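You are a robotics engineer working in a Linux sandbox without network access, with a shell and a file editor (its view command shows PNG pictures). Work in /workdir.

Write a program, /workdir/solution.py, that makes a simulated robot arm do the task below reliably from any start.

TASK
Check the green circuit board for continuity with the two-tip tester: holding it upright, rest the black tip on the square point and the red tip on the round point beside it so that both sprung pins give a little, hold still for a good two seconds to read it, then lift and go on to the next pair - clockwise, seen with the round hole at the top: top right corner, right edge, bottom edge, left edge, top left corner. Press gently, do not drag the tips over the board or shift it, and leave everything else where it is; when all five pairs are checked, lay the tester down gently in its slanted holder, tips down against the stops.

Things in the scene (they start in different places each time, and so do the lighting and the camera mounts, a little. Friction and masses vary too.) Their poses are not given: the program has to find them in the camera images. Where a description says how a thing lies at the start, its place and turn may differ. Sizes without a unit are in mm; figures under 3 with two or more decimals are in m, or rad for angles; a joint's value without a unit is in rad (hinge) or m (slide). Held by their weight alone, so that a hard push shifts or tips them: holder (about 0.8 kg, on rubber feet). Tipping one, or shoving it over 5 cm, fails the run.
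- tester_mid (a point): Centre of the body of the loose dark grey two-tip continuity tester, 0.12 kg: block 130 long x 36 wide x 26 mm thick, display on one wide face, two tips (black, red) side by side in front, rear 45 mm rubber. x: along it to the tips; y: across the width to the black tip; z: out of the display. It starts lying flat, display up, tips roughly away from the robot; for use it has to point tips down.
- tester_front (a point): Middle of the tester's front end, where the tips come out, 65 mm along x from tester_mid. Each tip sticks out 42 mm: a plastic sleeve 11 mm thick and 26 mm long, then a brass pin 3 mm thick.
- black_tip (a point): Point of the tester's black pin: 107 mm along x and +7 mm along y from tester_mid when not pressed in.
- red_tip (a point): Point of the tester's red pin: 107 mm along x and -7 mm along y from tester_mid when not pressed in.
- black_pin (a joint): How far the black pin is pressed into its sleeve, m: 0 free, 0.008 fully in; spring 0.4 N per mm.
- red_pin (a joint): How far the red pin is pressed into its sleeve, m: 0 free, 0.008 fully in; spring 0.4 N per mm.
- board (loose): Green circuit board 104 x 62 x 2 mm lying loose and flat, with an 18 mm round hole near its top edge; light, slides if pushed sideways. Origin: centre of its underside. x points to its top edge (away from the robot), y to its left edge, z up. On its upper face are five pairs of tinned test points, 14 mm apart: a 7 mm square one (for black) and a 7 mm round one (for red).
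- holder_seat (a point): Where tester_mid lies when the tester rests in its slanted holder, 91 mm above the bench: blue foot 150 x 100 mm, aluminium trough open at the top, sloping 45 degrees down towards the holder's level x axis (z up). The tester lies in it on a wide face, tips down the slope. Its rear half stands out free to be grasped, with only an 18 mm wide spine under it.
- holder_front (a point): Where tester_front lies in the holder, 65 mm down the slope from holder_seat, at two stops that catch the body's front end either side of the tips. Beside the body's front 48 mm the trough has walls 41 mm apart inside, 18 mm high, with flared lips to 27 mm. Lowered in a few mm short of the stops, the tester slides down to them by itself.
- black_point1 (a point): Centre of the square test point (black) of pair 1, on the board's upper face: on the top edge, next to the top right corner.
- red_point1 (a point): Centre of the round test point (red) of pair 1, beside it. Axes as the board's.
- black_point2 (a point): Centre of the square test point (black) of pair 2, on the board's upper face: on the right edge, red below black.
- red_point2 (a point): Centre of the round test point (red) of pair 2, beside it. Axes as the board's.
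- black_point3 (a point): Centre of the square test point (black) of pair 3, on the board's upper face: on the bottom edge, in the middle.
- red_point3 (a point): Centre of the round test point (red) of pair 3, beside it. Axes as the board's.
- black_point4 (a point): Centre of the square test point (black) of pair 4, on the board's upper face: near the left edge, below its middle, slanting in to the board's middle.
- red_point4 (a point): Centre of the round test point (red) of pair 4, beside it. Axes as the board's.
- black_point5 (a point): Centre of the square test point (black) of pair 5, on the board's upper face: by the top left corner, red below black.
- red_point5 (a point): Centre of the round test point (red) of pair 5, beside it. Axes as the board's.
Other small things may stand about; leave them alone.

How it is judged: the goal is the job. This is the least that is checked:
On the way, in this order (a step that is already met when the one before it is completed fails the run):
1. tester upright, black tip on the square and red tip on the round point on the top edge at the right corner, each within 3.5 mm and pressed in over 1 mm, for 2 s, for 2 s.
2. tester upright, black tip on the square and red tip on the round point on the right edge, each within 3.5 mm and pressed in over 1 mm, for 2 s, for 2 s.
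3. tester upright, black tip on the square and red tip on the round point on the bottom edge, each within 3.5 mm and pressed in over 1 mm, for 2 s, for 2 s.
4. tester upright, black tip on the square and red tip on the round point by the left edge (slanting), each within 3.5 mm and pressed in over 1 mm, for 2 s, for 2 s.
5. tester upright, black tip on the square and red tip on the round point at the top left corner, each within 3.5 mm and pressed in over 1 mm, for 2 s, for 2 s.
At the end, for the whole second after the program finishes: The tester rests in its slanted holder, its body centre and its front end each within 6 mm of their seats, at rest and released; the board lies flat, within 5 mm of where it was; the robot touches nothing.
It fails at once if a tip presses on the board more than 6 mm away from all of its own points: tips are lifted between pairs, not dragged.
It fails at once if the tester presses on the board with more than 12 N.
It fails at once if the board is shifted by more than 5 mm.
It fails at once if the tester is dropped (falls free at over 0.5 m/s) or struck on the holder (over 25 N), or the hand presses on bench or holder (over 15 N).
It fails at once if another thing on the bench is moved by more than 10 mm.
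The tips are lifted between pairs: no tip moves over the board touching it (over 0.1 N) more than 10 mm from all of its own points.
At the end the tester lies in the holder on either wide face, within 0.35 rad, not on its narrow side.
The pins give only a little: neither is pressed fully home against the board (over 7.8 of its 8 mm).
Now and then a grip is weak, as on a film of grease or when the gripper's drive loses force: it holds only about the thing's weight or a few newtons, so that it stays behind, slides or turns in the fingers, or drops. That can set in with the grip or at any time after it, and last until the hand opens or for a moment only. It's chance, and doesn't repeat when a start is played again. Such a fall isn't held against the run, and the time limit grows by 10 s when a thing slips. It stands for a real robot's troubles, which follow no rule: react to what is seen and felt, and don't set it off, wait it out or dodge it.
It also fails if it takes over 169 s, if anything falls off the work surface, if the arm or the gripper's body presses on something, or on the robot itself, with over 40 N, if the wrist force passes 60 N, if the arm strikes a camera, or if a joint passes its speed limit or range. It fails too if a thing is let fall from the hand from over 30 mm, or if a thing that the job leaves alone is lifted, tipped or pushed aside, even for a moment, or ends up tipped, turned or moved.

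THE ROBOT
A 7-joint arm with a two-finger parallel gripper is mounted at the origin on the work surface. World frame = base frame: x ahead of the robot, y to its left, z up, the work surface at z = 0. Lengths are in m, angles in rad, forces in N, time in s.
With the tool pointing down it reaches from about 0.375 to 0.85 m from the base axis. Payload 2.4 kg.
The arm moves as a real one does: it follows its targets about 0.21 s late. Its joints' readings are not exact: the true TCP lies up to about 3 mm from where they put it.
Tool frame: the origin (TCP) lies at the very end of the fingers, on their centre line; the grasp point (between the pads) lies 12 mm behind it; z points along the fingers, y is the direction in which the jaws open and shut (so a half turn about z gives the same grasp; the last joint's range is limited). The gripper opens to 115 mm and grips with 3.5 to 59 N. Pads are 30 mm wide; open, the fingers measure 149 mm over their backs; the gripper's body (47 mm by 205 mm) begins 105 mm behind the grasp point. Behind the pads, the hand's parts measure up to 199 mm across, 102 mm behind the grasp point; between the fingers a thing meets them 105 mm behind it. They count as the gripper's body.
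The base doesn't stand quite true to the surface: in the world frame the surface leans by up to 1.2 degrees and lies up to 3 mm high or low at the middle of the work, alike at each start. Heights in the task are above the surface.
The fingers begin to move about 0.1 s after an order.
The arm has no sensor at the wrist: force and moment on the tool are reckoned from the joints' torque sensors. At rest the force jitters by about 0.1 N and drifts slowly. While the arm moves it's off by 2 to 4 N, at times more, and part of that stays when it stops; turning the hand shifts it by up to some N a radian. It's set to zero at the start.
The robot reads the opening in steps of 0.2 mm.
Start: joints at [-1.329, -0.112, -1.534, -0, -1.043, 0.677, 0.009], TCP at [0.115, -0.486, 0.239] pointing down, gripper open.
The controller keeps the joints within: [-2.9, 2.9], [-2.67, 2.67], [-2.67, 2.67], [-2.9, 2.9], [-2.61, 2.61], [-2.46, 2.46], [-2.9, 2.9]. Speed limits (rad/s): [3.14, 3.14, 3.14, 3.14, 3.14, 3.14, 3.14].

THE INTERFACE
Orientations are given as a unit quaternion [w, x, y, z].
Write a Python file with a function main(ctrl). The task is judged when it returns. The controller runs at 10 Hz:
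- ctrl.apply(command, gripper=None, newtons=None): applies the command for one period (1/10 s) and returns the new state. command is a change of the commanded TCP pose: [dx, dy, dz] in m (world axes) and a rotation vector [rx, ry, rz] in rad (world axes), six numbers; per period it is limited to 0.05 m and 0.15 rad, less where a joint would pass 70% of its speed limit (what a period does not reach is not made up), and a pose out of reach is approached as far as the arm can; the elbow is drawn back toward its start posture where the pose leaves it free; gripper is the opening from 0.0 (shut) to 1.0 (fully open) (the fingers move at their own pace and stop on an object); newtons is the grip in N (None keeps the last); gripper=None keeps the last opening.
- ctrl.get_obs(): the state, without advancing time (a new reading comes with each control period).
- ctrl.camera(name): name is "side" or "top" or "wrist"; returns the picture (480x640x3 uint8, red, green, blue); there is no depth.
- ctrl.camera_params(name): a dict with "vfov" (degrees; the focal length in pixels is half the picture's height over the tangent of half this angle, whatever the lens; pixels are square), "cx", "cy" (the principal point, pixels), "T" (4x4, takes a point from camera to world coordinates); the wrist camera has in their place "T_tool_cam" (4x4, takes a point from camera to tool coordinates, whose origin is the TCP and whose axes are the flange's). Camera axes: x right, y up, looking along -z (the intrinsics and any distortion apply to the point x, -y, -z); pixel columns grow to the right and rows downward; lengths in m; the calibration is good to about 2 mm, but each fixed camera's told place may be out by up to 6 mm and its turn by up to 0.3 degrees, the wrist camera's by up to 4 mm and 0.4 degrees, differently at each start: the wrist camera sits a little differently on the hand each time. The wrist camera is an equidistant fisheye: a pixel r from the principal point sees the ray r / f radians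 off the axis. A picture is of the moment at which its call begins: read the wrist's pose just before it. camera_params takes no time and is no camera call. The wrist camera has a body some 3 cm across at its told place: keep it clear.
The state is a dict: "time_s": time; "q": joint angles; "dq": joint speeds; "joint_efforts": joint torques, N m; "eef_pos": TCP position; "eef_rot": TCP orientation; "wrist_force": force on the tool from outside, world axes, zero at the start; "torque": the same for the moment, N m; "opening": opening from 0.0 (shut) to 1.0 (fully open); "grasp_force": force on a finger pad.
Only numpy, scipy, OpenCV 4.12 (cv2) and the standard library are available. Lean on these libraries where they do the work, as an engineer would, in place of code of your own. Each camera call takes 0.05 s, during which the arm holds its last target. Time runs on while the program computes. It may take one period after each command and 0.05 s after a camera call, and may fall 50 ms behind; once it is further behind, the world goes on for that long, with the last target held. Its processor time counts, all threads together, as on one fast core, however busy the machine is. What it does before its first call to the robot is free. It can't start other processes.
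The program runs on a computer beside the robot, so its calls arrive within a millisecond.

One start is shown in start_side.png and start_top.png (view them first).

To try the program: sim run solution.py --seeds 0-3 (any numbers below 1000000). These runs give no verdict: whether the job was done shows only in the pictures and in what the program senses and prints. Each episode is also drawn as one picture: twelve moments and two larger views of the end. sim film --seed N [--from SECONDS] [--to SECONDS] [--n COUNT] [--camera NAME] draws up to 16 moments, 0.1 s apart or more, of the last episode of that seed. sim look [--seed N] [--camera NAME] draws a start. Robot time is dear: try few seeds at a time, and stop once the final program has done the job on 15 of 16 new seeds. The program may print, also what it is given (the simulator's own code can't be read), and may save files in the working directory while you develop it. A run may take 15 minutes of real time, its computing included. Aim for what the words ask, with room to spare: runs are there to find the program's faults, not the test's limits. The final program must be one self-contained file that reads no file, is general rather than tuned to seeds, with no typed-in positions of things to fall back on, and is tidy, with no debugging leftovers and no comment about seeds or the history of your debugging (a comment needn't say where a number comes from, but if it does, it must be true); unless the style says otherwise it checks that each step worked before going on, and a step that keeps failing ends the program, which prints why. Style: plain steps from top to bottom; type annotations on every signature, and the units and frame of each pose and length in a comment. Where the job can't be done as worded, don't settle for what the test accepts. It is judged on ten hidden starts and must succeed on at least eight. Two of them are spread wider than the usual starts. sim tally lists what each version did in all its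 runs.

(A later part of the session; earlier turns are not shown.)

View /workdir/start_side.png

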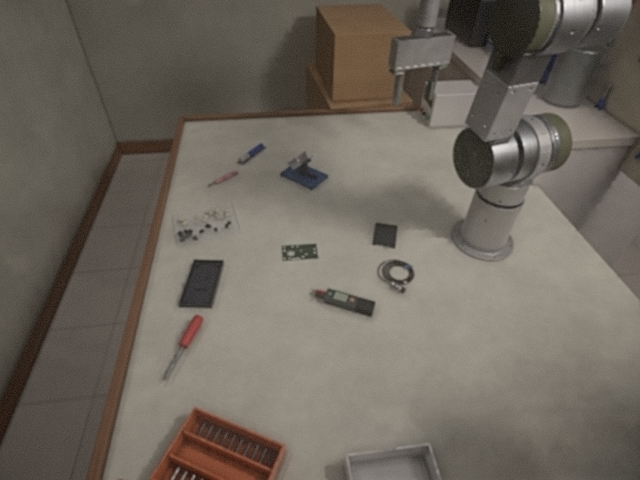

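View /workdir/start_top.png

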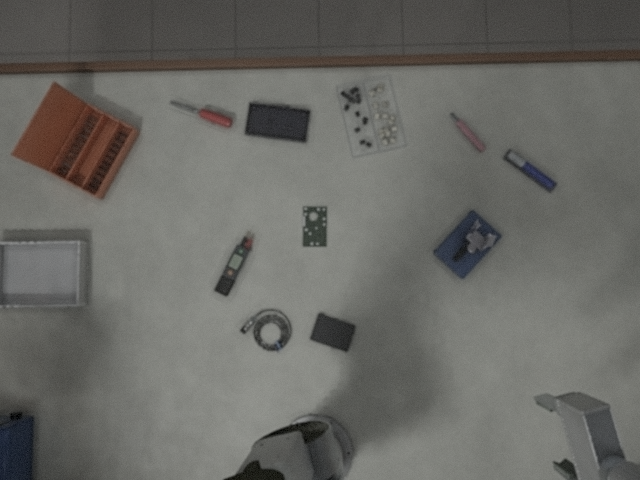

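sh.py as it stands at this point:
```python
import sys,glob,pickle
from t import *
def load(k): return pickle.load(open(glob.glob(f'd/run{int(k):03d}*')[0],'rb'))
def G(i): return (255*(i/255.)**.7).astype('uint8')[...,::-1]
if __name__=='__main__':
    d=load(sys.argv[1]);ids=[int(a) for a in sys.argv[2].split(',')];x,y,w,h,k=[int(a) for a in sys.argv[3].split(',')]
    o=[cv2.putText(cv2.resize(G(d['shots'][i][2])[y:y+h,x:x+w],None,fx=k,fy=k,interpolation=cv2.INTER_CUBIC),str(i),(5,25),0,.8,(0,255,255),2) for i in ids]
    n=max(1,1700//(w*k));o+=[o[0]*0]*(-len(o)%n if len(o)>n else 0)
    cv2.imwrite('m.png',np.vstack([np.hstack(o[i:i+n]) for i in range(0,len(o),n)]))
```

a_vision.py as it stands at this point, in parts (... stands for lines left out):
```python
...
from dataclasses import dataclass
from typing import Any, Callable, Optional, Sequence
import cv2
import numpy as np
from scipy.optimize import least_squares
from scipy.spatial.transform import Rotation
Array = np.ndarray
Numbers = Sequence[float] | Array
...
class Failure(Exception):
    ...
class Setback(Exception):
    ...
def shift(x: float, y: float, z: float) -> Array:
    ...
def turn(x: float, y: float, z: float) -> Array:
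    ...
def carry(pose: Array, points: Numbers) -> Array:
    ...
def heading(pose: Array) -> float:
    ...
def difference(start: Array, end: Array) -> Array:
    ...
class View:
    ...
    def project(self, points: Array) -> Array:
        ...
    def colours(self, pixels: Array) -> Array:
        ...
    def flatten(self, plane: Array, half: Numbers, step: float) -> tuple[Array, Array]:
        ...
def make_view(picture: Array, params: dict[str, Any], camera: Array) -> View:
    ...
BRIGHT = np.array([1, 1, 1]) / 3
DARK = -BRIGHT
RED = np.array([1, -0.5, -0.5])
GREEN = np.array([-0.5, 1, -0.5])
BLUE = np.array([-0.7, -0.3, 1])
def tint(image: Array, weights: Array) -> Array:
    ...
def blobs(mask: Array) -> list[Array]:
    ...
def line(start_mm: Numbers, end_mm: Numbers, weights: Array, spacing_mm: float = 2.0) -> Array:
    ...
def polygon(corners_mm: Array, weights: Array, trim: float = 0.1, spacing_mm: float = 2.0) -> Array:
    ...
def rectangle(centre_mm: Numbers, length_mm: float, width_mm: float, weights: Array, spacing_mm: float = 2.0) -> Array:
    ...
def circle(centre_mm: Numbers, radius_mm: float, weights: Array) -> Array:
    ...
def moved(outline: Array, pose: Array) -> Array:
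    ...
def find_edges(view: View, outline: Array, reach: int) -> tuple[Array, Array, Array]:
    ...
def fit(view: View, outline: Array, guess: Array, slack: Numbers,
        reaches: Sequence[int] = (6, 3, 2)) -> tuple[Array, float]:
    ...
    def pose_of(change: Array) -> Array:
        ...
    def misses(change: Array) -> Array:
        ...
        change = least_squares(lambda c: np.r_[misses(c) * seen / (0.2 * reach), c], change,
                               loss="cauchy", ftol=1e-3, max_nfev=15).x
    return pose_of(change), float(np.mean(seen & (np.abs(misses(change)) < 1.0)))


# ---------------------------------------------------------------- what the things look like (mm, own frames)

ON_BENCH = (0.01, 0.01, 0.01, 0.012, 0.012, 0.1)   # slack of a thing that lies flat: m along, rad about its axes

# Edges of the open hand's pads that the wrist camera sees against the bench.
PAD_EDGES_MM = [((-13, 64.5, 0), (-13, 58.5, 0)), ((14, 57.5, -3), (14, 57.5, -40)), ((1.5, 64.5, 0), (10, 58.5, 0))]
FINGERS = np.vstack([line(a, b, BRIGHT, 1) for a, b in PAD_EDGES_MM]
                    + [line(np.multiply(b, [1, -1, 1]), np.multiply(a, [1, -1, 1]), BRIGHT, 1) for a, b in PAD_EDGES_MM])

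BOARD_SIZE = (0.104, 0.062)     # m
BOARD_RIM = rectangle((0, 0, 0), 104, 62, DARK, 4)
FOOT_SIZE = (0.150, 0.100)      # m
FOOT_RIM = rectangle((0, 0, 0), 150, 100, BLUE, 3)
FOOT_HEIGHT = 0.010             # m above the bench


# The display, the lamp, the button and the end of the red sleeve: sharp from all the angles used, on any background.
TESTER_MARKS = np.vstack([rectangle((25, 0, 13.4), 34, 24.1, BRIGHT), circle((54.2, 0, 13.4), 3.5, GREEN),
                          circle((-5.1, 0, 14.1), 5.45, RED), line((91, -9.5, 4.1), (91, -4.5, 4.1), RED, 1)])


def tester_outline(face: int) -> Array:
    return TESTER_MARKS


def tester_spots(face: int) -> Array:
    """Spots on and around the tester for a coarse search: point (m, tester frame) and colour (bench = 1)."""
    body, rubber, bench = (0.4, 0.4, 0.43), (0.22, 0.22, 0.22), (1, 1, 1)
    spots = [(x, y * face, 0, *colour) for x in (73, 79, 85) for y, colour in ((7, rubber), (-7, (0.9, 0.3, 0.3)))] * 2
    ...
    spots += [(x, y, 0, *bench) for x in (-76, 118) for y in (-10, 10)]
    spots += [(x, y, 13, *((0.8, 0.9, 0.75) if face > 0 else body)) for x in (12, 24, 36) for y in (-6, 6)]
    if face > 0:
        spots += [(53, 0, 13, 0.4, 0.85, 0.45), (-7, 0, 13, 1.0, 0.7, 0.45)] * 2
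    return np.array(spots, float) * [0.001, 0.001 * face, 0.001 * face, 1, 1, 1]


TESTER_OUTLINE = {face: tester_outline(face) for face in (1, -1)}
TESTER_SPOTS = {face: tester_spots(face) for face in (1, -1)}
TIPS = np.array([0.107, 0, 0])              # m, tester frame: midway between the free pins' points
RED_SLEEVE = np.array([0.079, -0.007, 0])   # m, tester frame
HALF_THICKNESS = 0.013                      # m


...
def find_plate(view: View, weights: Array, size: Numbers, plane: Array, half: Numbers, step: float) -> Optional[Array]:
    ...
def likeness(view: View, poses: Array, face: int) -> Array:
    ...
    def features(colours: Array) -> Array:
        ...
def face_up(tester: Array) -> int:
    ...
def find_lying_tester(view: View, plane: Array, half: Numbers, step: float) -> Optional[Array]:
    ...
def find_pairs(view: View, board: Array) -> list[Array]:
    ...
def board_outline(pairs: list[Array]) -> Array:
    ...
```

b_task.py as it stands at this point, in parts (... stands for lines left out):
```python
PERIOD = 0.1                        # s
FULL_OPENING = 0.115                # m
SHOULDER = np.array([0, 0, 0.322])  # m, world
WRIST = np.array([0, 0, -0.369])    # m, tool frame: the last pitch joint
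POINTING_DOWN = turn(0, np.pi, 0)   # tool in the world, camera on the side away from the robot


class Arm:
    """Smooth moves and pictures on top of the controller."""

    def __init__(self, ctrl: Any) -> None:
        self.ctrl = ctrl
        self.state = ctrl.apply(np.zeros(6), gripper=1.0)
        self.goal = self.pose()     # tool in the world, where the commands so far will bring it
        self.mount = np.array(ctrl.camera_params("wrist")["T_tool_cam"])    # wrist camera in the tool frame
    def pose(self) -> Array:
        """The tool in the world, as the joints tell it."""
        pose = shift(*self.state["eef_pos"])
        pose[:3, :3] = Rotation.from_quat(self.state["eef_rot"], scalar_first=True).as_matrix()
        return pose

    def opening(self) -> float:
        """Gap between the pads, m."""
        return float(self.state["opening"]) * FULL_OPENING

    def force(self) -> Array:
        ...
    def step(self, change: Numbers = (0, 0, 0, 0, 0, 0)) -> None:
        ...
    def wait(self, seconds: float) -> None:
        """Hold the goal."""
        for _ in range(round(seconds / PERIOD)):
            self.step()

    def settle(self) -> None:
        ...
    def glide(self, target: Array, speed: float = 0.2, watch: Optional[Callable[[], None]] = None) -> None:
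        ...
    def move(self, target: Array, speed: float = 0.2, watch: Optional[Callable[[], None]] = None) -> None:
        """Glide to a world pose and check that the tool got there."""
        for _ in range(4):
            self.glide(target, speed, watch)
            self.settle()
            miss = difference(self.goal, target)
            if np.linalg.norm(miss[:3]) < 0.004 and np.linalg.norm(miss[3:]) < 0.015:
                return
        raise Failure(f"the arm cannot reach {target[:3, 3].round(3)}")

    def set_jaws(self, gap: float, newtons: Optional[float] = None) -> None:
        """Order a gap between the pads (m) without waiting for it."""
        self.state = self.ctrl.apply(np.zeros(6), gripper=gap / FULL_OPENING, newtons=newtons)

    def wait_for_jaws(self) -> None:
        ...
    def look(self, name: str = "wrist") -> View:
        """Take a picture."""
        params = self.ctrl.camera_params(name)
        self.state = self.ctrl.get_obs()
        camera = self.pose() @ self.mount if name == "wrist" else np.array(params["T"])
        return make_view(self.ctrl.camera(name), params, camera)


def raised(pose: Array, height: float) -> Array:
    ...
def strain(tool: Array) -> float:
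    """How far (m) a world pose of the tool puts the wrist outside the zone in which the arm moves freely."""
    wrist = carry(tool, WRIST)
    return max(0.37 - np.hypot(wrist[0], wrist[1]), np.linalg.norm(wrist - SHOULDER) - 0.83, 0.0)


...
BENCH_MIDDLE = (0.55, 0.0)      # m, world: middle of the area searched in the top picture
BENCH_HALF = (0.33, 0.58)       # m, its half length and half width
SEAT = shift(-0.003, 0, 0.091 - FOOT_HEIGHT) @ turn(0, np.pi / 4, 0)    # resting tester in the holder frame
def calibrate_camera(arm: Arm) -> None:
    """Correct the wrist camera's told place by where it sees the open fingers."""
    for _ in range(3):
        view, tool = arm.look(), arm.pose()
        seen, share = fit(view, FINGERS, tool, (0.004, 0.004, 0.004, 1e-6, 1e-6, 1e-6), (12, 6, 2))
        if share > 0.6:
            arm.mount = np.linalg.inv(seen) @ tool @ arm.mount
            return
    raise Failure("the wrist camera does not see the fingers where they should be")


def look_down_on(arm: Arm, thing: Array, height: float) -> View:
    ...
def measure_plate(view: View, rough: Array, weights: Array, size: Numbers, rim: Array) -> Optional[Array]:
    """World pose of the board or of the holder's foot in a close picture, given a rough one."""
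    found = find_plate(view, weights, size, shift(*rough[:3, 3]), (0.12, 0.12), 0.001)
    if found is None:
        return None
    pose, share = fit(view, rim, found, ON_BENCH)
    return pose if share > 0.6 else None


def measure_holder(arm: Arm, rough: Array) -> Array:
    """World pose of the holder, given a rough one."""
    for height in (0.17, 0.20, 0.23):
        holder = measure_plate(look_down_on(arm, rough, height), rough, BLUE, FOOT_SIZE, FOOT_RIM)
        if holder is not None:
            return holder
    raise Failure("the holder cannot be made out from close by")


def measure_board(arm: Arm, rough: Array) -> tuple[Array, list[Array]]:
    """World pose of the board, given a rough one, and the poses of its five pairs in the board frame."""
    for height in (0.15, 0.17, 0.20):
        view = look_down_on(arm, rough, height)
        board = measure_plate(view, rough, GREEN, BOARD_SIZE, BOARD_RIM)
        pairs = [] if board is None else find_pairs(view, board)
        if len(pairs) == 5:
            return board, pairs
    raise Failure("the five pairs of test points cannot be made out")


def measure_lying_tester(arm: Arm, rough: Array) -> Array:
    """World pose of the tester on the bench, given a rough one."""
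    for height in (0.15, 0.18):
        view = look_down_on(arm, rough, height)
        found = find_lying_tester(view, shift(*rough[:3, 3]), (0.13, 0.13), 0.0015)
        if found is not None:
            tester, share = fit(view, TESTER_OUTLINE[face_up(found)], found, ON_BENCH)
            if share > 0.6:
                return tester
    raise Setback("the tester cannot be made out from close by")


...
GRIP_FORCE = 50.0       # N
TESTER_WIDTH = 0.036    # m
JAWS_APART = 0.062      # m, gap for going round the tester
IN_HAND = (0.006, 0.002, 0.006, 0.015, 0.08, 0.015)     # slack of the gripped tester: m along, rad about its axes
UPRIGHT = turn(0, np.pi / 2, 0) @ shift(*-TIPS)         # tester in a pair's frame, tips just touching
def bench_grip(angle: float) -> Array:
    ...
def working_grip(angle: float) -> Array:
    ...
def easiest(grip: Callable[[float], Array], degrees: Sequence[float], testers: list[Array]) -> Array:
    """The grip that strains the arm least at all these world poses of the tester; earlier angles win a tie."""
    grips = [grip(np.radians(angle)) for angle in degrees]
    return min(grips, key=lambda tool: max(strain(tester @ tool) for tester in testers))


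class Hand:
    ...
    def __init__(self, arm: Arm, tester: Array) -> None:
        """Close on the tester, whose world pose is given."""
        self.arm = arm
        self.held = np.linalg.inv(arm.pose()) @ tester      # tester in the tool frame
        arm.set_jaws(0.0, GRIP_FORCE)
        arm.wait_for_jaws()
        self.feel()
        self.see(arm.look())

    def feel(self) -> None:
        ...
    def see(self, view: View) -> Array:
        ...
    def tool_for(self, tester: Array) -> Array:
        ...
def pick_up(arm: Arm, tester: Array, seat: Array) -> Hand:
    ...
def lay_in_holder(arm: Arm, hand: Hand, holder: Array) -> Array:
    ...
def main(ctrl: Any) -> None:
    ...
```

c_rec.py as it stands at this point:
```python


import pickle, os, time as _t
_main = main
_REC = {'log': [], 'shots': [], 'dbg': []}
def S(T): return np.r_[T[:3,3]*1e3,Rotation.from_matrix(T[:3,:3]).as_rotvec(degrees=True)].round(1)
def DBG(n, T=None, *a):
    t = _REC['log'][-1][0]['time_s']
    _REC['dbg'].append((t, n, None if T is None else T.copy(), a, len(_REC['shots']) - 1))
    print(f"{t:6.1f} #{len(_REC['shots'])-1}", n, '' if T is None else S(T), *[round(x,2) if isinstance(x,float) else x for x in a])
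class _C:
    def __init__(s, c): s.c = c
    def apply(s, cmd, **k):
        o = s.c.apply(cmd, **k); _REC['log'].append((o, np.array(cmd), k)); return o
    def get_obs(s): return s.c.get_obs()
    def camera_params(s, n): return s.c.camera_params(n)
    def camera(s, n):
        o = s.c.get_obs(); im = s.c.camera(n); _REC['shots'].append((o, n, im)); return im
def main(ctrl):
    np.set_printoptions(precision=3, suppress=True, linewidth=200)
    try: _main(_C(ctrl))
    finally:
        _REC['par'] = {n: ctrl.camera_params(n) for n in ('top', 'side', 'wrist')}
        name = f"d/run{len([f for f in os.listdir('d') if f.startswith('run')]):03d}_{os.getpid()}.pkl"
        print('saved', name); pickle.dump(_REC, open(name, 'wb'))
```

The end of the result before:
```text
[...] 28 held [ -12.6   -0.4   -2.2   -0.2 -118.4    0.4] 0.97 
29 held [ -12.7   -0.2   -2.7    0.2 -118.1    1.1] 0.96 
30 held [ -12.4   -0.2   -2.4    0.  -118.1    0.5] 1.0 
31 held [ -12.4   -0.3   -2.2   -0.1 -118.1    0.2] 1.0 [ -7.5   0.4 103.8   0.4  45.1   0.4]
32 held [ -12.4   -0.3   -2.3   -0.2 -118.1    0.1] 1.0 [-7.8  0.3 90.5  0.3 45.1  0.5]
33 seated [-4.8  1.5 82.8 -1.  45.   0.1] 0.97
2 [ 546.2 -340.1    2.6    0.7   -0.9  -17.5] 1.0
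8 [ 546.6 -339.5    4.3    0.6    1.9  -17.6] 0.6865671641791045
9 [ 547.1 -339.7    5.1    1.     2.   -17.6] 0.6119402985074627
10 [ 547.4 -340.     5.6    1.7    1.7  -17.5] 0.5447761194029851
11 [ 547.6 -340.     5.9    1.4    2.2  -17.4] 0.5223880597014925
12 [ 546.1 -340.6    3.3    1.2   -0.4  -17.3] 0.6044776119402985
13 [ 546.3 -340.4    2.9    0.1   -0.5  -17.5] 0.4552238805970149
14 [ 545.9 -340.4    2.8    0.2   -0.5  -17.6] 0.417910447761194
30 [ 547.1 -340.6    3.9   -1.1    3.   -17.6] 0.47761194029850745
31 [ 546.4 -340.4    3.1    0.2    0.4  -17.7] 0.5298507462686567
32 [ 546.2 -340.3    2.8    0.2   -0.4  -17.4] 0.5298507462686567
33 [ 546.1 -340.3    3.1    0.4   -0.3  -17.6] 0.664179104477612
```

```bash
cd /workdir; python3 - <<'E'
from sh import *
d=load(0);L=d['log']
g=tool(L[0][0]);G=[]
for o,c,k in L:
    g=g.copy();g[:3,3]+=c[:3];g[:3,:3]=turn(*c[3:])[:3,:3]@g[:3,:3];G.append(g)
tip=np.array([-.06,0,.092])
E=np.array([(carry(tool(l[0]),tip)-carry(g,tip))*1e3 for l,g in zip(L,G)]);E0=np.array([(l[0]['eef_pos']-g[:3,3])*1e3 for l,g in zip(L,G)])
i=0
while i<len(L):
    if abs(L[i][1][2]+.0005)<1e-9:
        j=i
        while abs(L[j][1][2]+.0005)<1e-9:j+=1
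        print('t',L[i][0]['time_s'],E0[j+6])
        for k in range(3):print('xyz'[k],' '.join(f'{e:5.1f}' for e in E[i-16:j+14:2,k]))
        i=j
    i+=1
E
```

```text
t 19.9917 [ 1.661 -6.358  7.075]
x   2.7   3.1   3.1   3.2   3.3   2.9   2.3   2.6   3.3   4.0   4.3   3.2   2.7   2.5   2.2   1.9   2.3   2.5   2.6   2.7   2.6   2.4   2.2   2.2   3.9   3.9   3.2  -2.5
y  -7.1  -7.3  -7.3  -7.7  -7.8  -7.5  -7.2  -8.0  -7.7  -7.7  -7.9  -7.3  -7.1  -7.0  -6.9  -6.8  -7.1  -7.3  -7.4  -7.2  -6.9  -6.9  -6.8  -6.8  -7.2  -7.1  -6.9  -4.1
z  10.7   9.7  10.5  14.5  19.3  16.3   9.8   9.5  10.1  10.9  11.2  10.4   9.9  10.1  10.2  10.4  10.2  10.0  10.0   9.9  10.2  10.3  10.1   9.9   7.0   7.0   7.1   2.7
t 34.9417 [ 0.88  -6.312  8.827]
x   4.4   3.1   2.8   3.0   3.4   2.5   2.6   2.9   2.8   3.1   3.3   3.4   3.5   3.7   3.2   2.9   2.9   2.8   2.8   2.8   2.8   2.8   2.9   3.0   2.9   2.6   2.5
y  -3.0  -5.5  -6.2  -5.7  -6.2  -6.8  -6.2  -5.9  -5.8  -5.8  -5.9  -5.9  -5.9  -5.9  -6.0  -6.1  -6.1  -6.1  -6.2  -6.2  -6.2  -6.3  -5.9  -5.9  -5.8  -5.8  -5.8
z  17.2  12.7   9.5   9.1   9.4   6.4   7.4   8.7   9.4  10.3  10.7  11.1  11.5  11.9  10.9  10.3  10.2  10.2  10.2  10.2   9.7   9.2   9.1   9.0   8.9   8.9   8.9
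t 45.0917 [ 0.807 -6.259  8.915]
x   2.5   1.6   0.8   0.1  -0.5   1.3   1.3   1.2   1.3   1.5   1.5   1.7   2.0   2.2   2.5   2.4   1.6   1.4   1.4   1.4   1.4   1.4   1.3   1.3   1.3   1.3   1.0
y  -9.1  -8.5  -8.2  -7.9  -7.6  -8.0  -8.7  -8.4  -8.4  -8.5  -8.5  -8.5  -8.6  -8.7  -8.8  -8.7  -8.5  -8.4  -8.4  -8.4  -8.3  -8.3  -8.3  -8.3  -8.3  -8.3  -8.2
z  10.1   9.2   8.6   8.1   7.7   9.1   9.0   8.9   9.6  10.5  10.3  10.4  10.6  10.8  11.1  10.9  10.3  10.2  10.2  10.3   9.9   9.4   9.2   9.1   9.0   8.9   8.8
t 54.5417 [ 0.781 -6.47   8.993]
x   3.5   2.9   3.2   3.6   2.1   1.5   2.6   3.0   2.8   2.8   3.1   3.3   3.5   3.7   3.1   2.9   2.9   2.9   2.9   2.9   2.8   2.8   2.8   2.8   2.8   2.8   2.8
y  -6.8  -6.9  -6.4  -6.2  -4.7  -3.9  -5.2  -5.7  -5.8  -5.9  -5.9  -5.6  -5.7  -5.7  -5.8  -5.8  -5.8  -5.7  -5.7  -5.9  -5.9  -6.0  -6.0  -6.0  -6.0  -6.0  -6.0
z  13.3  10.1   9.5   9.7   8.5   7.0   8.4   9.1   9.5  10.2  10.6  10.9  11.3  11.7  10.7  10.3  10.2  10.2  10.2  10.2   9.8   9.4   9.3   9.2   9.2   9.2   9.2
t 62.2917 [ 0.812 -6.434  9.001]
x   2.2   2.8   4.1   2.8   3.4   4.0   3.5   2.8   2.9   2.9   2.5   2.3   2.6   2.6   2.6   2.6   2.6   2.6   2.6   2.6   2.6   2.6   2.6   2.6   2.7   2.7   2.7
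y  -7.4  -7.5  -7.8  -7.3  -7.2  -7.2  -7.0  -6.9  -6.9  -6.9  -7.3  -7.4  -7.5  -7.5  -7.5  -7.5  -7.5  -7.5  -7.5  -7.5  -7.5  -7.5  -7.5  -7.5  -7.5  -7.5  -7.5
z   9.4  12.7  18.5  11.7  10.7  11.7  10.7   9.4   9.7  10.3  10.1  10.2  10.2  10.2  10.2  10.2  10.2  10.4  10.4  10.4   9.9   9.4   9.3   9.2   9.1   9.1   9.1
t 70.4417 [ 0.849 -6.304  8.987]
x   2.2   2.1   2.3   1.1   1.4   1.3   2.3   1.3   1.2   1.4   1.9   1.4   1.4   1.4   1.4   1.4   1.4   1.4   1.4   1.4   1.4   1.4   1.3   1.4   1.4   1.3   1.3
y  -8.7  -9.0  -8.8  -8.4  -8.4  -8.3  -8.5  -8.4  -8.3  -8.4  -8.5  -8.3  -8.3  -8.2  -8.2  -8.1  -8.1  -8.0  -8.0  -7.9  -8.0  -8.1  -8.3  -8.4  -8.4  -8.4  -8.3
z   9.1  17.3  15.3  10.3   9.5   9.2   9.4   8.7   9.2  10.1  10.9  10.4  10.2  10.2  10.2  10.2  10.2  10.3  10.3  10.5  10.0   9.5   9.3   9.1   9.0   9.0   8.9
t 80.6917 [ 1.132 -6.576  9.199]
x   2.0   2.4   2.2   2.6   2.9   2.3   1.8   2.2   2.3   2.0   2.1   2.1   2.1   2.1   2.1   2.1   2.1   2.1   2.1   2.1   2.1   2.1   2.0   2.1   2.4   2.5   3.4   7.7
y  -6.8  -7.1  -7.0  -7.3  -7.8  -7.5  -6.9  -7.1  -7.0  -6.8  -6.9  -6.9  -6.9  -6.9  -6.9  -6.9  -6.9  -6.9  -6.9  -6.9  -6.9  -6.9  -6.9  -6.9  -7.2  -7.2  -7.5  -8.6
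z  12.1  11.4  10.9  15.5  21.4  19.5  12.6  11.1  11.5  11.5  11.6  11.6  11.6  11.6  11.6  11.6  11.6  11.6  11.6  11.6  11.6  11.1  10.6  10.6  10.9  11.0   8.2 -12.1
```

```bash
cd /workdir; python3 - <<'E'
s=open('a_vision.py').read()
s=s.replace("FOOT_HEIGHT = 0.010 ","FOOT_HEIGHT = 0.008 ")
s=s.replace('''def tester_outline(face: int) -> Array:
    return TESTER_MARKS
''','''# Seen from the back there is only the silhouette.
TESTER_BACK = moved(np.vstack([rectangle((0, 0, 10), 130, 36, DARK, 4), line((70, 1.5, 0), (89, 1.5, 0), RED),
                               line((89, 12.5, 0), (70, 12.5, 0), RED), line((91, 4, 2), (91, 10, 2), RED)]),
                    turn(np.pi, 0, 0))
''')
s=s.replace("TESTER_OUTLINE = {face: tester_outline(face) for face in (1, -1)}","TESTER_OUTLINE = {1: TESTER_MARKS, -1: TESTER_BACK}")
open('a_vision.py','w').write(s)
E
cat > b_task.py <<'E'


def find_tester_near(view: View, guess: Array) -> Optional[Array]:
    """World pose of a tester, display to the camera, that may have slid or turned in the xz plane of a guess."""
    pose, share = fit(view, TESTER_MARKS, guess, IN_PLANE)
    if share > 0.8:
        return pose
    slides = np.array([shift(x, 0, z) for x in np.arange(-0.012, 0.057, 0.004) for z in np.arange(-0.024, 0.01, 0.003)])
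    poses = np.vstack([guess @ slides @ turn(0, pitch, 0) for pitch in np.radians(np.arange(-32, 65, 4))])
    for best in np.argsort(-likeness(view, poses, 1))[:4]:
        pose, share = fit(view, TESTER_MARKS, poses[best], IN_PLANE, (8, 4, 2))
        if share > 0.8:
            return pose
    return None


# ---------------------------------------------------------------- the arm

PERIOD = 0.1                        # s
FULL_OPENING = 0.115                # m
SHOULDER = np.array([0, 0, 0.322])  # m, world
WRIST = np.array([0, 0, -0.369])    # m, tool frame: the last pitch joint
POINTING_DOWN = turn(0, np.pi, 0)   # tool in the world, camera on the side away from the robot

Watch = Optional[Callable[[], None]]    # called after each period of a move; raises to stop it


def to_polar(tool: Array) -> Array:
    """A tool pose in the world as bearing (rad), radius, height (m), and yaw from the bearing, pitch, roll (rad)."""
    x, y, z = tool[:3, 3]
    bearing = np.arctan2(y, x)
    attitude = turn(0, 0, -bearing) @ tool @ POINTING_DOWN.T
    return np.r_[bearing, np.hypot(x, y), z, Rotation.from_matrix(attitude[:3, :3]).as_euler("ZYX")]


def from_polar(polar: Array) -> Array:
    """The inverse of to_polar."""
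    bearing, radius, z, yaw, pitch, roll = polar
    attitude = turn(0, 0, yaw) @ turn(0, pitch, 0) @ turn(roll, 0, 0)
    return turn(0, 0, bearing) @ shift(radius, 0, z) @ attitude @ POINTING_DOWN


def raised(pose: Array, height: float) -> Array:
    """A world pose moved up by a height, m."""
    return shift(0, 0, height) @ pose


def strain(tool: Array) -> float:
    """How far (m) a world pose of the tool puts the wrist outside the zone in which the arm moves freely."""
    wrist = carry(tool, WRIST)
    return max(0.37 - np.hypot(wrist[0], wrist[1]), np.linalg.norm(wrist - SHOULDER) - 0.83, 0.0)


class Arm:
    """Smooth moves and pictures on top of the controller."""

    def __init__(self, ctrl: Any) -> None:
        self.ctrl = ctrl
        self.state = ctrl.apply(np.zeros(6), gripper=1.0)
        self.home = self.pose()     # tool in the world, out of the top camera's way
        self.goal = self.pose()     # tool in the world, where the commands so far will bring it
        self.mount = np.array(ctrl.camera_params("wrist")["T_tool_cam"])    # wrist camera in the tool frame

    def pose(self) -> Array:
        """The tool in the world, as the joints tell it."""
        pose = shift(*self.state["eef_pos"])
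        pose[:3, :3] = Rotation.from_quat(self.state["eef_rot"], scalar_first=True).as_matrix()
        return pose

    def opening(self) -> float:
        """Gap between the pads, m."""
        return float(self.state["opening"]) * FULL_OPENING

    def upward_force(self) -> float:
        """Upward force on the tool, N; only its change during a slow, steady move means much."""
        return float(self.state["wrist_force"][2])

    def look(self, name: str = "wrist") -> View:
        """Take a picture."""
        params = self.ctrl.camera_params(name)
        self.state = self.ctrl.get_obs()
        camera = self.pose() @ self.mount if name == "wrist" else np.array(params["T"])
        return make_view(self.ctrl.camera(name), params, camera)

    def step(self, goal: Array, trim: Numbers = (0, 0, 0, 0, 0, 0)) -> None:
        """Spend one period on a new goal (world pose); trim (m, rad; world axes) is commanded on top of it."""
        self.state = self.ctrl.apply(difference(self.goal, goal) + trim)
        self.goal = goal

    def wait(self, seconds: float) -> None:
        """Hold the goal."""
        for _ in range(round(seconds / PERIOD)):
            self.step(self.goal)

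    def sink(self, depth: float) -> None:
        """Spend one period going down by a depth (m), trimming away any error other than in height."""
        error = difference(self.pose(), self.goal) * [1, 1, 0, 1, 1, 1]
        self.step(raised(self.goal, -depth), 0.12 * error)

    def settle(self) -> None:
        """Wait for the arm to stand still; if that is far from the goal, the goal is taken from the arm."""
        metres = np.array([1, 1, 1, 0.3, 0.3, 0.3])     # a rad of turn counts as 0.3 m
        self.wait(0.3)
        for _ in range(10):
            before = self.pose()
            self.wait(PERIOD)
            if np.linalg.norm(difference(before, self.pose()) * metres) < 0.0005:
                break
        if np.linalg.norm(difference(self.goal, self.pose()) * metres) > 0.005:
            self.goal = self.pose()

    def glide(self, target: Array, speed: float = 0.22, watch: Watch = None) -> None:
        """Send the tool round the base to a world pose, at a mean speed (m a period, times ten)."""
        start, end = to_polar(self.goal), to_polar(target)
        change = end - start
        length = max(np.linalg.norm(change[:3] * [start[1], 1, 1]), 0.3 * np.linalg.norm(change[3:]))
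        count = int(length / speed / PERIOD + 2 + min(length / 0.02, 2))
        for share in (1 - np.cos(np.linspace(0, np.pi, count + 1)[1:])) / 2:
            self.step(from_polar(start + share * change))
            if watch is not None:
                watch()

    def move(self, target: Array, speed: float = 0.22, watch: Watch = None) -> None:
        """Glide to a world pose and check that the tool got there."""
        for _ in range(4):
            self.glide(target, speed, watch)
            self.settle()
            if np.allclose(self.goal, target, atol=1e-6):
                return
        raise Failure(f"the arm cannot reach {target[:3, 3].round(3)}")

    def lower_until_touch(self, limit: float) -> None:
        """Go down slowly until something is felt, by no more than a limit (m)."""
        forces = [self.upward_force()]
        for _ in range(round(limit / 0.0007)):
            self.sink(0.0007)
            forces.append(self.upward_force())
            if forces[-1] - min(forces[-5:]) > 1.6 or forces[-1] - min(forces) > 4.0:
                break
        self.glide(raised(self.goal, self.pose()[2, 3] - self.goal[2, 3]))

    def order_jaws(self, gap: float, newtons: Optional[float] = None) -> None:
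        """Order a gap between the pads (m) without waiting for it."""
        self.state = self.ctrl.apply(np.zeros(6), gripper=gap / FULL_OPENING, newtons=newtons)

    def set_jaws(self, gap: float, newtons: Optional[float] = None) -> None:
        """Order a gap between the pads (m) and wait until the fingers have stopped."""
        self.order_jaws(gap, newtons)
        self.wait(0.2)
        for _ in range(25):
            before = self.opening()
            self.wait(PERIOD)
            if abs(self.opening() - before) < 0.0003:
                return


# ---------------------------------------------------------------- surveying the bench

BENCH_MIDDLE = (0.55, 0.0)      # m, world: middle of the area searched in the top picture
BENCH_HALF = (0.33, 0.58)       # m, its half length and half width
TOP_STEP = 0.0025               # m a pixel of the top picture
CLEAR_HEIGHT = 0.17             # m, world: an empty hand's TCP passes over everything here
SEAT = shift(-0.0048, 0, 0.091 - FOOT_HEIGHT) @ turn(0, np.pi / 4, 0)   # resting tester in the holder frame


@dataclass
class Scene:
    """What has been found on the bench."""
    seat: Array                 # tester in the world when it rests in the holder
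    board: Array                # board in the world
    pairs: list[Array]          # pairs in the board frame, in the order of checking
    tester: Optional[Array]     # rough world pose of the tester, as long as it has not been touched


def calibrate_camera(arm: Arm) -> None:
    """Correct the wrist camera's told place by where it sees the open fingers."""
    for _ in range(3):
        view, tool = arm.look(), arm.pose()
        seen, share = fit(view, FINGERS, tool, (0.004, 0.004, 0.004, 1e-6, 1e-6, 1e-6), (12, 6, 2))
        if share > 0.6:
            arm.mount = np.linalg.inv(seen) @ tool @ arm.mount
            return
    raise Failure("the wrist camera does not see the fingers where they should be")


def look_down_on(arm: Arm, thing: Array, height: float) -> View:
    """Picture from about straight above a thing (world pose), with the TCP at a height (m, world)."""
    bearing, radius = to_polar(thing)[:2]
    arm.move(from_polar(np.array([bearing, max(radius - 0.06, 0.38), height, 0, 0, 0])), speed=0.28)
    return arm.look()


def measure_plate(view: View, rough: Array, weights: Array, size: Numbers, rim: Array) -> Optional[Array]:
    """World pose of the board or of the holder's foot in a close picture, given a rough one."""
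    found = find_plate(view, weights, size, shift(*rough[:3, 3]), (0.12, 0.12), 0.001)
    if found is None:
        return None
    pose, share = fit(view, rim, found, ON_BENCH)
    return pose if share > 0.6 else None


def measure_seat(arm: Arm, rough: Array) -> Array:
    """World pose of a tester resting in the holder, given a rough world pose of the holder."""
    for height in (CLEAR_HEIGHT, 0.20, 0.23):
        holder = measure_plate(look_down_on(arm, rough, height), rough, BLUE, FOOT_SIZE, FOOT_RIM)
        if holder is not None:
            return holder @ SEAT
    raise Failure("the holder cannot be made out from close by")


def measure_board(arm: Arm, rough: Array) -> tuple[Array, list[Array]]:
    """World pose of the board, given a rough one, and the poses of its five pairs in the board frame."""
    for height in (0.15, 0.18, 0.13, 0.21):
        view = look_down_on(arm, rough, height)
        board = measure_plate(view, rough, GREEN, BOARD_SIZE, BOARD_RIM)
        pairs = [] if board is None else find_pairs(view, board)
        if len(pairs) == 5:
            return board, pairs
    raise Failure("the five pairs of test points cannot be made out")


def spot_tester(top: View) -> Optional[Array]:
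    """Rough world pose of the tester on the bench, from the top camera's picture."""
    return find_lying_tester(top, shift(*BENCH_MIDDLE, HALF_THICKNESS), BENCH_HALF, TOP_STEP)


def survey(arm: Arm) -> Scene:
    """Find the things from above, then measure the holder and the board from close by, the nearer one first."""
    for _ in range(3):
        top = arm.look("top")
        holder = find_plate(top, BLUE, FOOT_SIZE, shift(*BENCH_MIDDLE, FOOT_HEIGHT), BENCH_HALF, TOP_STEP)
        board = find_plate(top, GREEN, BOARD_SIZE, shift(*BENCH_MIDDLE, 0.002), BENCH_HALF, TOP_STEP)
        if holder is not None and board is not None:
            break
    else:
        raise Failure("the top camera does not see both the holder and the board")
    tester = spot_tester(top)
    if holder[1, 3] < board[1, 3]:
        seat = measure_seat(arm, holder)
        board, pairs = measure_board(arm, board)
    else:
        board, pairs = measure_board(arm, board)
        seat = measure_seat(arm, holder)
    return Scene(seat, board, pairs, tester)


# ---------------------------------------------------------------- holding the tester

GRIP_FORCE = 50.0       # N
TESTER_WIDTH = 0.036    # m
JAWS_APART = 0.062      # m, gap for going round the tester
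UPRIGHT = turn(0, np.pi / 2, 0) @ shift(*-TIPS)     # tester in a pair's frame, tips just touching


def bench_grip(angle: float) -> Array:
    """Tool in the tester frame, at an angle (rad) from its axis, with the pads' corners 6 mm above the bench."""
    return shift(-0.008, 0, 0.006 - HALF_THICKNESS + 0.015 * abs(np.cos(angle))) @ turn(0, np.pi / 2 + angle, 0)


def working_grip(angle: float) -> Array:
    """Tool in the tester frame, at an angle (rad) from its axis, with the pads on the half that stands out free."""
    return shift(-0.021, 0, 0) @ turn(0, np.pi / 2 + angle, 0) @ shift(0, 0, 0.018)


def easiest(grip: Callable[[float], Array], degrees: Sequence[float], testers: list[Array]) -> Array:
    """The grip that strains the arm least at all these world poses of the tester; earlier angles win a tie."""
    grips = [grip(np.radians(angle)) for angle in degrees]
    return min(grips, key=lambda tool: max(strain(tester @ tool) for tester in testers))


class Hand:
    """The gripper, and how the tester sits in it."""

    def __init__(self, arm: Arm) -> None:
        self.arm = arm
        self.held: Optional[Array] = None   # tester in the tool frame

    def tester(self) -> Array:
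        """World pose of the held tester."""
        return self.arm.pose() @ self.held

    def tool_for(self, tester: Array) -> Array:
        """World pose of the tool that puts the held tester at a world pose."""
        return tester @ np.linalg.inv(self.held)

    def feels_tester(self) -> bool:
        """Whether the fingers have the tester's width between them."""
        return abs(self.arm.opening() - TESTER_WIDTH) < 0.005

    def measure(self, view: View) -> float:
        """Measure anew how the tester sits, from a wrist picture; return how far (m) its ends have moved."""
        x, _, z = self.held[:3, 3]
        square = shift(x, 0, z) @ turn(0, np.arctan2(-self.held[2, 0], self.held[0, 0]), 0)    # as the jaws align it
        tool = view.camera @ np.linalg.inv(self.arm.mount)
        tester = find_tester_near(view, tool @ square) if self.feels_tester() else None
        if tester is None:
            self.held = None
            raise Setback("the tester is not in the hand")
        before, self.held = self.held, np.linalg.inv(tool) @ tester
        ends = np.array([TIPS, -0.6 * TIPS])
        return float(np.linalg.norm(carry(self.held, ends) - carry(before, ends), axis=1).max())

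    def watch(self) -> None:
        """Take a quick look that the tester has not moved in the fingers."""
        view = self.arm.look()
        marks = moved(TESTER_MARKS, self.tester())
        edges, _, contrast = find_edges(view, marks, 4)
        in_place = (np.linalg.norm(edges - view.project(marks[:, :3]), axis=1) < 2.0) & (contrast > 0.03)
        if not (self.feels_tester() and in_place.mean() > 0.8) and self.measure(view) > 0.003:
            raise Setback("the tester has slipped in the fingers")

    def grip(self, tester: Array) -> None:
        """Close on the tester, whose world pose is given."""
        self.held = np.linalg.inv(self.arm.pose()) @ tester
        self.arm.set_jaws(0.0, GRIP_FORCE)
        self.measure(self.arm.look())

    def release(self) -> None:
        """Open the fingers."""
        self.held = None
        self.arm.set_jaws(JAWS_APART)
        if self.arm.opening() < JAWS_APART - 0.01:
            raise Failure("the fingers do not open")

    def lift_to(self, height: float) -> None:
        """Go straight up, slowly at first, until the tips are at a height (m, world)."""
        rise = height - carry(self.arm.goal @ self.held, TIPS)[2]
        if rise > 0.05:
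            self.arm.glide(raised(self.arm.goal, 0.02), 0.1, self.watch)
            rise -= 0.02
        if rise > 0:
            self.arm.glide(raised(self.arm.goal, rise), 0.25, self.watch)


def back_off(arm: Arm) -> None:
    """Draw the open fingers off the tester and up to where they clear everything."""
    if arm.goal[2, 3] < CLEAR_HEIGHT - 0.025:
        arm.glide(arm.goal @ shift(0, 0, -0.06), 0.12)
    arm.move(raised(arm.goal, max(CLEAR_HEIGHT + 0.02 - arm.goal[2, 3], 0)))


# ---------------------------------------------------------------- the steps of the job

CARRY_HEIGHT = 0.115    # m, world: the tips pass over the holder here
HOVER = 0.017           # m, tips above the board between pairs
PRESS = 0.0037          # m, how far the pins are to give
SPRINGS = 800.0         # N/m, both pins together
READING_TIME = 2.6      # s


def locate_on_bench(arm: Arm, scene: Scene) -> Array:
    """World pose of the tester on the bench, measured from close by."""
    rough, scene.tester = scene.tester, None
    if rough is None:
        arm.move(arm.home, speed=0.3)
        rough = spot_tester(arm.look("top"))
    if rough is None:
        raise Setback("the top camera does not see the tester lying on the bench")
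    view = look_down_on(arm, rough, CLEAR_HEIGHT)
    found = find_lying_tester(view, shift(*rough[:3, 3]), (0.13, 0.13), 0.0015)
    if found is None:
        raise Setback("the tester cannot be made out from close by")
    return refine_on_bench(view, found)


def refine_on_bench(view: View, guess: Array) -> Array:
    """World pose of the lying tester in a wrist picture, given a near one."""
    tester, share = fit(view, TESTER_OUTLINE[face_up(guess)], guess, LEVEL)
    if share < 0.6:
        raise Setback("the tester is not where it was seen")
    return tester


def pick_up(hand: Hand, tester: Array, scene: Scene) -> None:
    """Grip the tester, which lies at a world pose, so that it can be laid in the holder, and lift it."""
    arm = hand.arm
    grip = easiest(bench_grip, (75, 70, 80, 65, 85, 90, 60), [tester, scene.seat])
    arm.order_jaws(JAWS_APART)
    arm.glide(raised(tester @ grip, max(arm.goal[2, 3] - 0.05, 0.04)))
    arm.move(raised(tester @ grip, 0.04))
    tester = refine_on_bench(arm.look(), tester)
    arm.move(tester @ grip, 0.08)
    hand.grip(tester)
    hand.lift_to(CARRY_HEIGHT)


def lay_in_holder(hand: Hand, scene: Scene) -> None:
    """Lower the held tester onto the trough's floor, 5 mm short of the stops, and let it slide home."""
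    arm = hand.arm
    landing = scene.seat @ shift(-0.005, 0, 0)
    if np.linalg.norm(difference(hand.tester(), landing) * [1, 1, 0, 0.1, 0.1, 0.1]) > 0.02:
        hand.lift_to(CARRY_HEIGHT)
        arm.glide(hand.tool_for(raised(landing, 0.09)), 0.25, hand.watch)
    for height in (0.035, 0.009):
        if hand.tester()[2, 3] > landing[2, 3] + height:
            arm.move(hand.tool_for(raised(landing, height)), 0.14, hand.watch)
            hand.measure(arm.look())
    arm.lower_until_touch(hand.tester()[2, 3] - landing[2, 3] + 0.004)
    hand.release()
    arm.wait(0.3)


def see_in_holder(arm: Arm, scene: Scene) -> Optional[Array]:
    """World pose of the tester, if the wrist camera sees it in or near its seat."""
    tester = find_tester_near(arm.look(), scene.seat)
    return tester if tester is not None and np.linalg.norm(tester[:3, 3] - scene.seat[:3, 3]) < 0.025 else None


def is_seated(tester: Array, scene: Scene) -> bool:
    """Whether a world pose of the tester has its centre and its front end at their seats."""
    points = np.array([[0, 0, 0], [0.065, 0, 0]])
    return bool(np.linalg.norm(carry(tester, points) - carry(scene.seat, points), axis=1).max() < 0.0045)


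def take_from_holder(hand: Hand, tester: Array, scene: Scene) -> None:
    """Swing the open hand round the tester in the holder (world pose) and grip it for the checks."""
    uprights = [scene.board @ pair @ UPRIGHT for pair in scene.pairs]
    grip = easiest(working_grip, (28, 25, 31, 34, 37, 40), [tester] + uprights)
    hand.arm.move(tester @ grip)
    hand.grip(tester)


def see_board(view: View, scene: Scene) -> None:
    """Measure the board anew in a wrist picture, so that it and the tips are known through the same eyes."""
    board, share = fit(view, board_outline(scene.pairs), scene.board, (0.004, 0.004, 0.003, 0.006, 0.006, 0.01))
    if share < 0.45:
        raise Setback("the board is not where it was")
    scene.board = board


def tip_offsets(hand: Hand, scene: Scene, pair: Array) -> Array:
    """The black and the red pin's free points, each from its test point (m, axes of the pair)."""
    sideways = np.array([[0, 0.007, 0], [0, -0.007, 0]])
    return carry(np.linalg.inv(scene.board @ pair) @ hand.tester(), TIPS + sideways) - sideways


def press(hand: Hand, scene: Scene, pair: Array) -> float:
    """Lower the tips onto a pair (board frame) until the pins have given enough; return their force, N."""
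    arm = hand.arm
    forces_in_air: list[float] = []
    for _ in range(60):
        gap = tip_offsets(hand, scene, pair)[:, 2].mean()
        if gap > 0.002 or len(forces_in_air) < 3:
            forces_in_air.append(arm.upward_force())
        unloaded = float(np.median(forces_in_air[-6:]))
        depth = (-gap + (arm.upward_force() - unloaded) / SPRINGS) / 2      # as seen and as felt, averaged
        if depth > PRESS - 0.0014:      # the arm runs on by that much
            break
        arm.sink(0.0015 if gap > 0.011 else 0.0006)
    arm.wait(0.4)
    return arm.upward_force() - unloaded


def check_pair(hand: Hand, scene: Scene, pair: Array) -> None:
    """Rest the tips on a pair (board frame), hold still for the reading, and lift them."""
    arm = hand.arm
    for _ in range(3):
        arm.move(hand.tool_for(raised(scene.board @ pair @ UPRIGHT, HOVER)), 0.25, hand.watch)
        view = arm.look()
        hand.measure(view)
        see_board(view, scene)
        arm.glide(hand.tool_for(raised(scene.board @ pair @ UPRIGHT, HOVER - 0.002)))
        force = press(hand, scene, pair)
        started = arm.state["time_s"]
        view = arm.look()
        slip = hand.measure(view)
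        see_board(view, scene)
        offsets = tip_offsets(hand, scene, pair)
        aside, depth = np.linalg.norm(offsets[:, :2], axis=1).max(), -offsets[:, 2].mean()
        good = aside < 0.0022 and depth > 0.001 and force > 1.3
        print(f"{'reading' if good else 'poor contact'}: tips {aside * 1000:.1f} mm off centre, "
              f"pins in by {depth * 1000:.1f} mm, {force:.1f} N")
        if slip > 0.003:
            raise Setback("the tester has slipped in the fingers")
        while good and arm.state["time_s"] < started + READING_TIME:
            arm.wait(0.2)
            hand.watch()
        arm.glide(raised(arm.goal, HOVER + depth), 0.08, hand.watch)
        arm.wait(0.1)
        hand.watch()
        if good:
            return
    raise Setback("the tips do not come to rest on their points")


def check_pairs(hand: Hand, scene: Scene, unchecked: list[Array]) -> None:
    """Carry the tester upright to the board and check the pairs, taking each off the list when it is done."""
    hand.lift_to(CARRY_HEIGHT)
    hand.arm.glide(hand.tool_for(raised(scene.board @ unchecked[0] @ UPRIGHT, CARRY_HEIGHT)), 0.25, hand.watch)
    while unchecked:
        check_pair(hand, scene, unchecked[0])
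        unchecked.pop(0)


def steady(hand: Hand, scene: Scene) -> None:
    """After a setback: if the tester rests on something, give it a fresh grip or let go of it there."""
    arm = hand.arm
    arm.settle()
    if hand.held is None:
        hand.release()
        return
    hand.measure(arm.look())
    tester = hand.tester()
    tips_height = carry(tester, TIPS)[2] - scene.board[2, 3]
    if np.linalg.norm(tester[:2, 3] - scene.seat[:2, 3]) < 0.03:
        return
    if tester[2, 0] < -0.9 and tips_height < 0.003:     # standing on its tips
        arm.order_jaws(TESTER_WIDTH + 0.008)
        hand.grip(tester)
    elif tester[2, 0] > -0.9 and tester[2, 3] < 0.06:   # hardly off the bench
        arm.lower_until_touch(tester[2, 3])
        hand.release()


def bring_to_holder(hand: Hand, scene: Scene) -> Array:
    """Get the tester into the holder from the hand or the bench; return its world pose there."""
    arm = hand.arm
    if hand.held is None:
        near_holder = np.linalg.norm(arm.goal[:2, 3] - scene.seat[:2, 3]) < 0.06
        tester = see_in_holder(arm, scene) if near_holder and scene.tester is None else None
        if tester is not None:
            return tester
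        back_off(arm)
        pick_up(hand, locate_on_bench(arm, scene), scene)
    lay_in_holder(hand, scene)
    tester = see_in_holder(arm, scene)
    if tester is None:
        raise Setback("the tester did not stay in the holder")
    return tester


def do_job(arm: Arm) -> None:
    """The whole job; after a setback it is taken up again by way of the holder."""
    calibrate_camera(arm)
    scene = survey(arm)
    hand = Hand(arm)
    unchecked = list(scene.pairs)
    upset = False
    for _ in range(15):
        try:
            if upset:
                steady(hand, scene)
            upset = False
            tester = bring_to_holder(hand, scene)
            if not unchecked and is_seated(tester, scene):
                back_off(arm)
                return
            take_from_holder(hand, tester, scene)
            if unchecked:
                check_pairs(hand, scene, unchecked)
            else:
                hand.lift_to(0.05)
        except Setback as setback:
            print(f"setback at {arm.state['time_s']:.1f} s: {setback}")
            upset = True
    raise Failure("too many setbacks")


def main(ctrl: Any) -> None:
    """Do the job, or say why it had to stop."""
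    try:
        do_job(Arm(ctrl))
        print("five pairs checked; the tester rests in its holder")
    except Failure as failure:
        print(f"stopped: {failure}")
E
python3 - <<'E'
s=open('/workdir/a_vision.py').read()
s=s.replace("""ON_BENCH = (0.01, 0.01, 0.01, 0.012, 0.012, 0.1)   # slack of a thing that lies flat: m along, rad about its axes
""","""# Slack for fitting, m along and rad about a thing's own axes.
ON_BENCH = (0.01, 0.01, 0.01, 0.012, 0.012, 0.1)    # a plate on the bench, which may lean a little
LEVEL = (0.01, 0.01, 0.01, 0.003, 0.003, 0.1)       # the tester on the bench
IN_PLANE = (0.01, 0.002, 0.01, 0.008, 0.1, 0.015)   # the tester between the jaws or the holder's walls
""")
open('/workdir/a_vision.py','w').write(s)
E
cat > c_rec.py <<'E'


import pickle, os, time as _t
_main = main
_REC = {'log': [], 'shots': [], 'dbg': []}
def S(T): return np.r_[T[:3,3]*1e3,Rotation.from_matrix(T[:3,:3]).as_rotvec(degrees=True)].round(1)
def DBG(n, T=None, *a, quiet=False):
    t = _REC['log'][-1][0]['time_s']
    _REC['dbg'].append((t, n, None if T is None else T.copy(), a, len(_REC['shots']) - 1))
    if not quiet: print(f"{t:6.1f} #{len(_REC['shots'])-1}", n, '' if T is None else S(T), *[round(x,2) if isinstance(x,float) else x for x in a])
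def _wrap(owner, name, after):
    f = owner[name] if isinstance(owner, dict) else getattr(owner, name)
    def g(*a, **k):
        r = f(*a, **k); after(r, *a); return r
    owner.__setitem__(name, g) if isinstance(owner, dict) else setattr(owner, name, g)
_G = globals()
_wrap(_G, 'survey', lambda r, a: (DBG('seat', r.seat), DBG('board', r.board, np.array([S(p)[[0,1,5]] for p in r.pairs]).ravel())))
_wrap(_G, 'refine_on_bench', lambda r, *a: DBG('tester', r))
_wrap(_G, 'see_in_holder', lambda r, arm, sc: DBG('seated', None if r is None else np.linalg.inv(sc.seat) @ r))
_wrap(_G, 'see_board', lambda r, v, sc: DBG('board', sc.board, quiet=True))
_wrap(Hand, 'measure', lambda r, h, v: DBG('held', h.held, r * 1e3, h.arm.state['grasp_force'], quiet=r < .002))
_wrap(Arm, 'lower_until_touch', lambda r, a, lim: DBG('touch', None, 'steps', sum(abs(l[1][2]+.0007)<1e-9 for l in _REC['log'][-80:]), 'of', round(lim/.0007)))
class _C:
    def __init__(s, c): s.c = c
    def apply(s, cmd, **k):
        o = s.c.apply(cmd, **k); _REC['log'].append((o, np.array(cmd), k)); return o
    def get_obs(s): return s.c.get_obs()
    def camera_params(s, n): return s.c.camera_params(n)
    def camera(s, n):
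        o = s.c.get_obs(); im = s.c.camera(n); _REC['shots'].append((o, n, im)); return im
def main(ctrl):
    np.set_printoptions(precision=3, suppress=True, linewidth=200)
    try: _main(_C(ctrl))
    finally:
        _REC['par'] = {n: ctrl.camera_params(n) for n in ('top', 'side', 'wrist')}
        k = 0
        while True:
            try: os.close(os.open(f'd/lock{k}', os.O_CREAT | os.O_EXCL)); break
            except FileExistsError: k += 1
        Q = np.array([l[0]['q'] for l in _REC['log']])
        print('saved', k, 'qmin', Q.min(0).round(2), 'qmax', Q.max(0).round(2)); pickle.dump(_REC, open(f'd/run{k:03d}.pkl', 'wb'))
E
touch d/lock0; df -h . | tail -1; cat a_vision.py b_task.py c_rec.py > dev.py; time sim run dev.py --seeds 9-10
```

```text
/dev/vda        252G  1.8G   80G   3% /
seed 9: stopped at 91.80 s: the program stopped with an error, or used up its computing time (91.8 s)
  peaks (forces smoothed over 0.04 s; joint_speed as a share of its limit): {'wrist_N': 8.88, 'joint_speed': 0.37}
  printed:
    Traceback (most recent call last):
      File "/workdir/dev.py", line 935, in main
        print('saved', k, 'qmin', Q.min(0).round(2), 'qmax', Q.max(0).round(2)); pickle.dump(_REC, open(f'd/run{k:03d}.pkl', 'wb'))
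                                                                                 ~~~~~~~~~~~^^^^^^^^^^^^^^^^^^^^^^^^^^^^^^^^^^^^^^^
    OSError: [Errno 27] File too large
       6.2 #3 seat [411.9 236.2  92.9   6.9  42.8  -8.4]
       6.2 #3 board [612.   -8.1   1.3   0.1  -0.2  35.3] [ 45.  -16.    0.1  13.  -23.9 -90.  -44.1   0.1   0.3 -13.   17.2 -44.7  39.   24.2 -89.9]
       9.2 #4 tester [ 501.3 -198.6   10.6    0.    -0.1   46. ]
      12.6 #5 tester [ 500.7 -198.6    8.     0.9   -2.2   46. ]
      21.9 #54 held [  -7.9   -0.5    0.2   -0.3 -166.2    0.1] 2.47 50.0
      24.8 #60 touch  steps 14 of 19
      25.6 #61 seated [-0.6  1.2 -0.2 -0.  -0.7  0.6]
      28.2 #62 held [ -11.7   -0.    -0.9   -0.6 -119.5   -0.9] 3.01 49.92
      34.6 #103 held [ -12.3    0.1   -2.7   -0.7 -119.1   -1.2] 2.33 49.92
    reading: tips 0.5 mm off centre, pins in by 2.1 mm, 3.8 N
      44.9 #144 held [ -11.9   -0.    -1.3   -0.5 -119.4   -1.1] 2.06 49.92
    reading: tips 0.9 mm off centre, pins in by 4.3 mm, 3.2 N
    reading: tips 0.8 mm off centre, pins in by 3.0 mm, 3.8 N
    reading: tips 0.6 mm off centre, pins in by 4.6 mm, 3.3 N
    reading: tips 0.7 mm off centre, pins in by 4.0 mm, 3.4 N
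      89.0 #312 touch  steps 15 of 20
      90.0 #313 seated [-1.3  1.   1.2 -1.2  0.9  2.5]
    five pairs checked; the tester rests in its holder
    saved 2 qmin [-1.33 -0.56 -2.15 -0.26 -1.11  0.23 -1.57] qmax [ 0.81  0.92 -0.56  0.4  -0.71  1.44  1.02]
seed 10: stopped at 93.08 s: the program stopped with an error, or used up its computing time (93.08 s, 0.08 s of it while the program computed)
  peaks (forces smoothed over 0.04 s; joint_speed as a share of its limit): {'wrist_N': 4.25, 'joint_speed': 0.34}
  printed:
    Traceback (most recent call last):
      File "/workdir/dev.py", line 935, in main
        print('saved', k, 'qmin', Q.min(0).round(2), 'qmax', Q.max(0).round(2)); pickle.dump(_REC, open(f'd/run{k:03d}.pkl', 'wb'))
                                                                                 ~~~~~~~~~~~^^^^^^^^^^^^^^^^^^^^^^^^^^^^^^^^^^^^^^^
    OSError: [Errno 27] File too large
       5.1 #3 seat [ 461.8 -391.    85.9   11.9   43.7  -27. ]
       5.1 #3 board [516.   -1.9   1.2   0.1  -0.1 -22.8] [ 44.9 -16.2   0.1  12.8 -24.1 -89.9 -44.4   0.   -0.3 -13.1  17.1 -45.2  39.   24.  -89.5]
       8.2 #4 tester [465.1 391.5  19.5   0.   -0.1  16.8]
      10.6 #5 tester [465.3 391.6  18.2   0.2  -1.6  17.1]
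      24.4 #69 touch  steps 16 of 19
      25.3 #70 seated [-0.4  0.3 -0.8  0.  -1.2  0.2]
      27.9 #71 held [  -9.1    0.1   -0.3    0.  -116.8    0. ] 2.78 50.0
    reading: tips 0.2 mm off centre, pins in by 3.3 mm, 4.0 N
    reading: tips 0.3 mm off centre, pins in by 3.7 mm, 3.4 N
    reading: tips 0.2 mm off centre, pins in by 3.8 mm, 3.3 N
    reading: tips 0.3 mm off centre, pins in by 4.2 mm, 3.3 N
    reading: tips 0.3 mm off centre, pins in by 4.2 mm, 3.7 N
      90.2 #330 touch  steps 18 of 18
      91.1 #331 seated [-1.1 -0.1  0.  -0.2 -0.1 -0.1]
    five pairs checked; the tester rests in its holder
    saved 1 qmin [-1.33 -0.24 -1.9  -0.18 -1.07  0.22 -0.32] qmax [ 0.83  0.81 -0.72  0.49 -0.74  1.34  1.6 ]
seed 9 drawn, picture: /workdir/pics/film_15_9.png
seed 10 drawn, picture: /workdir/pics/film_15_10.png
2 run

real	11m27.348s
user	0m0.069s
sys	0m0.009s
```

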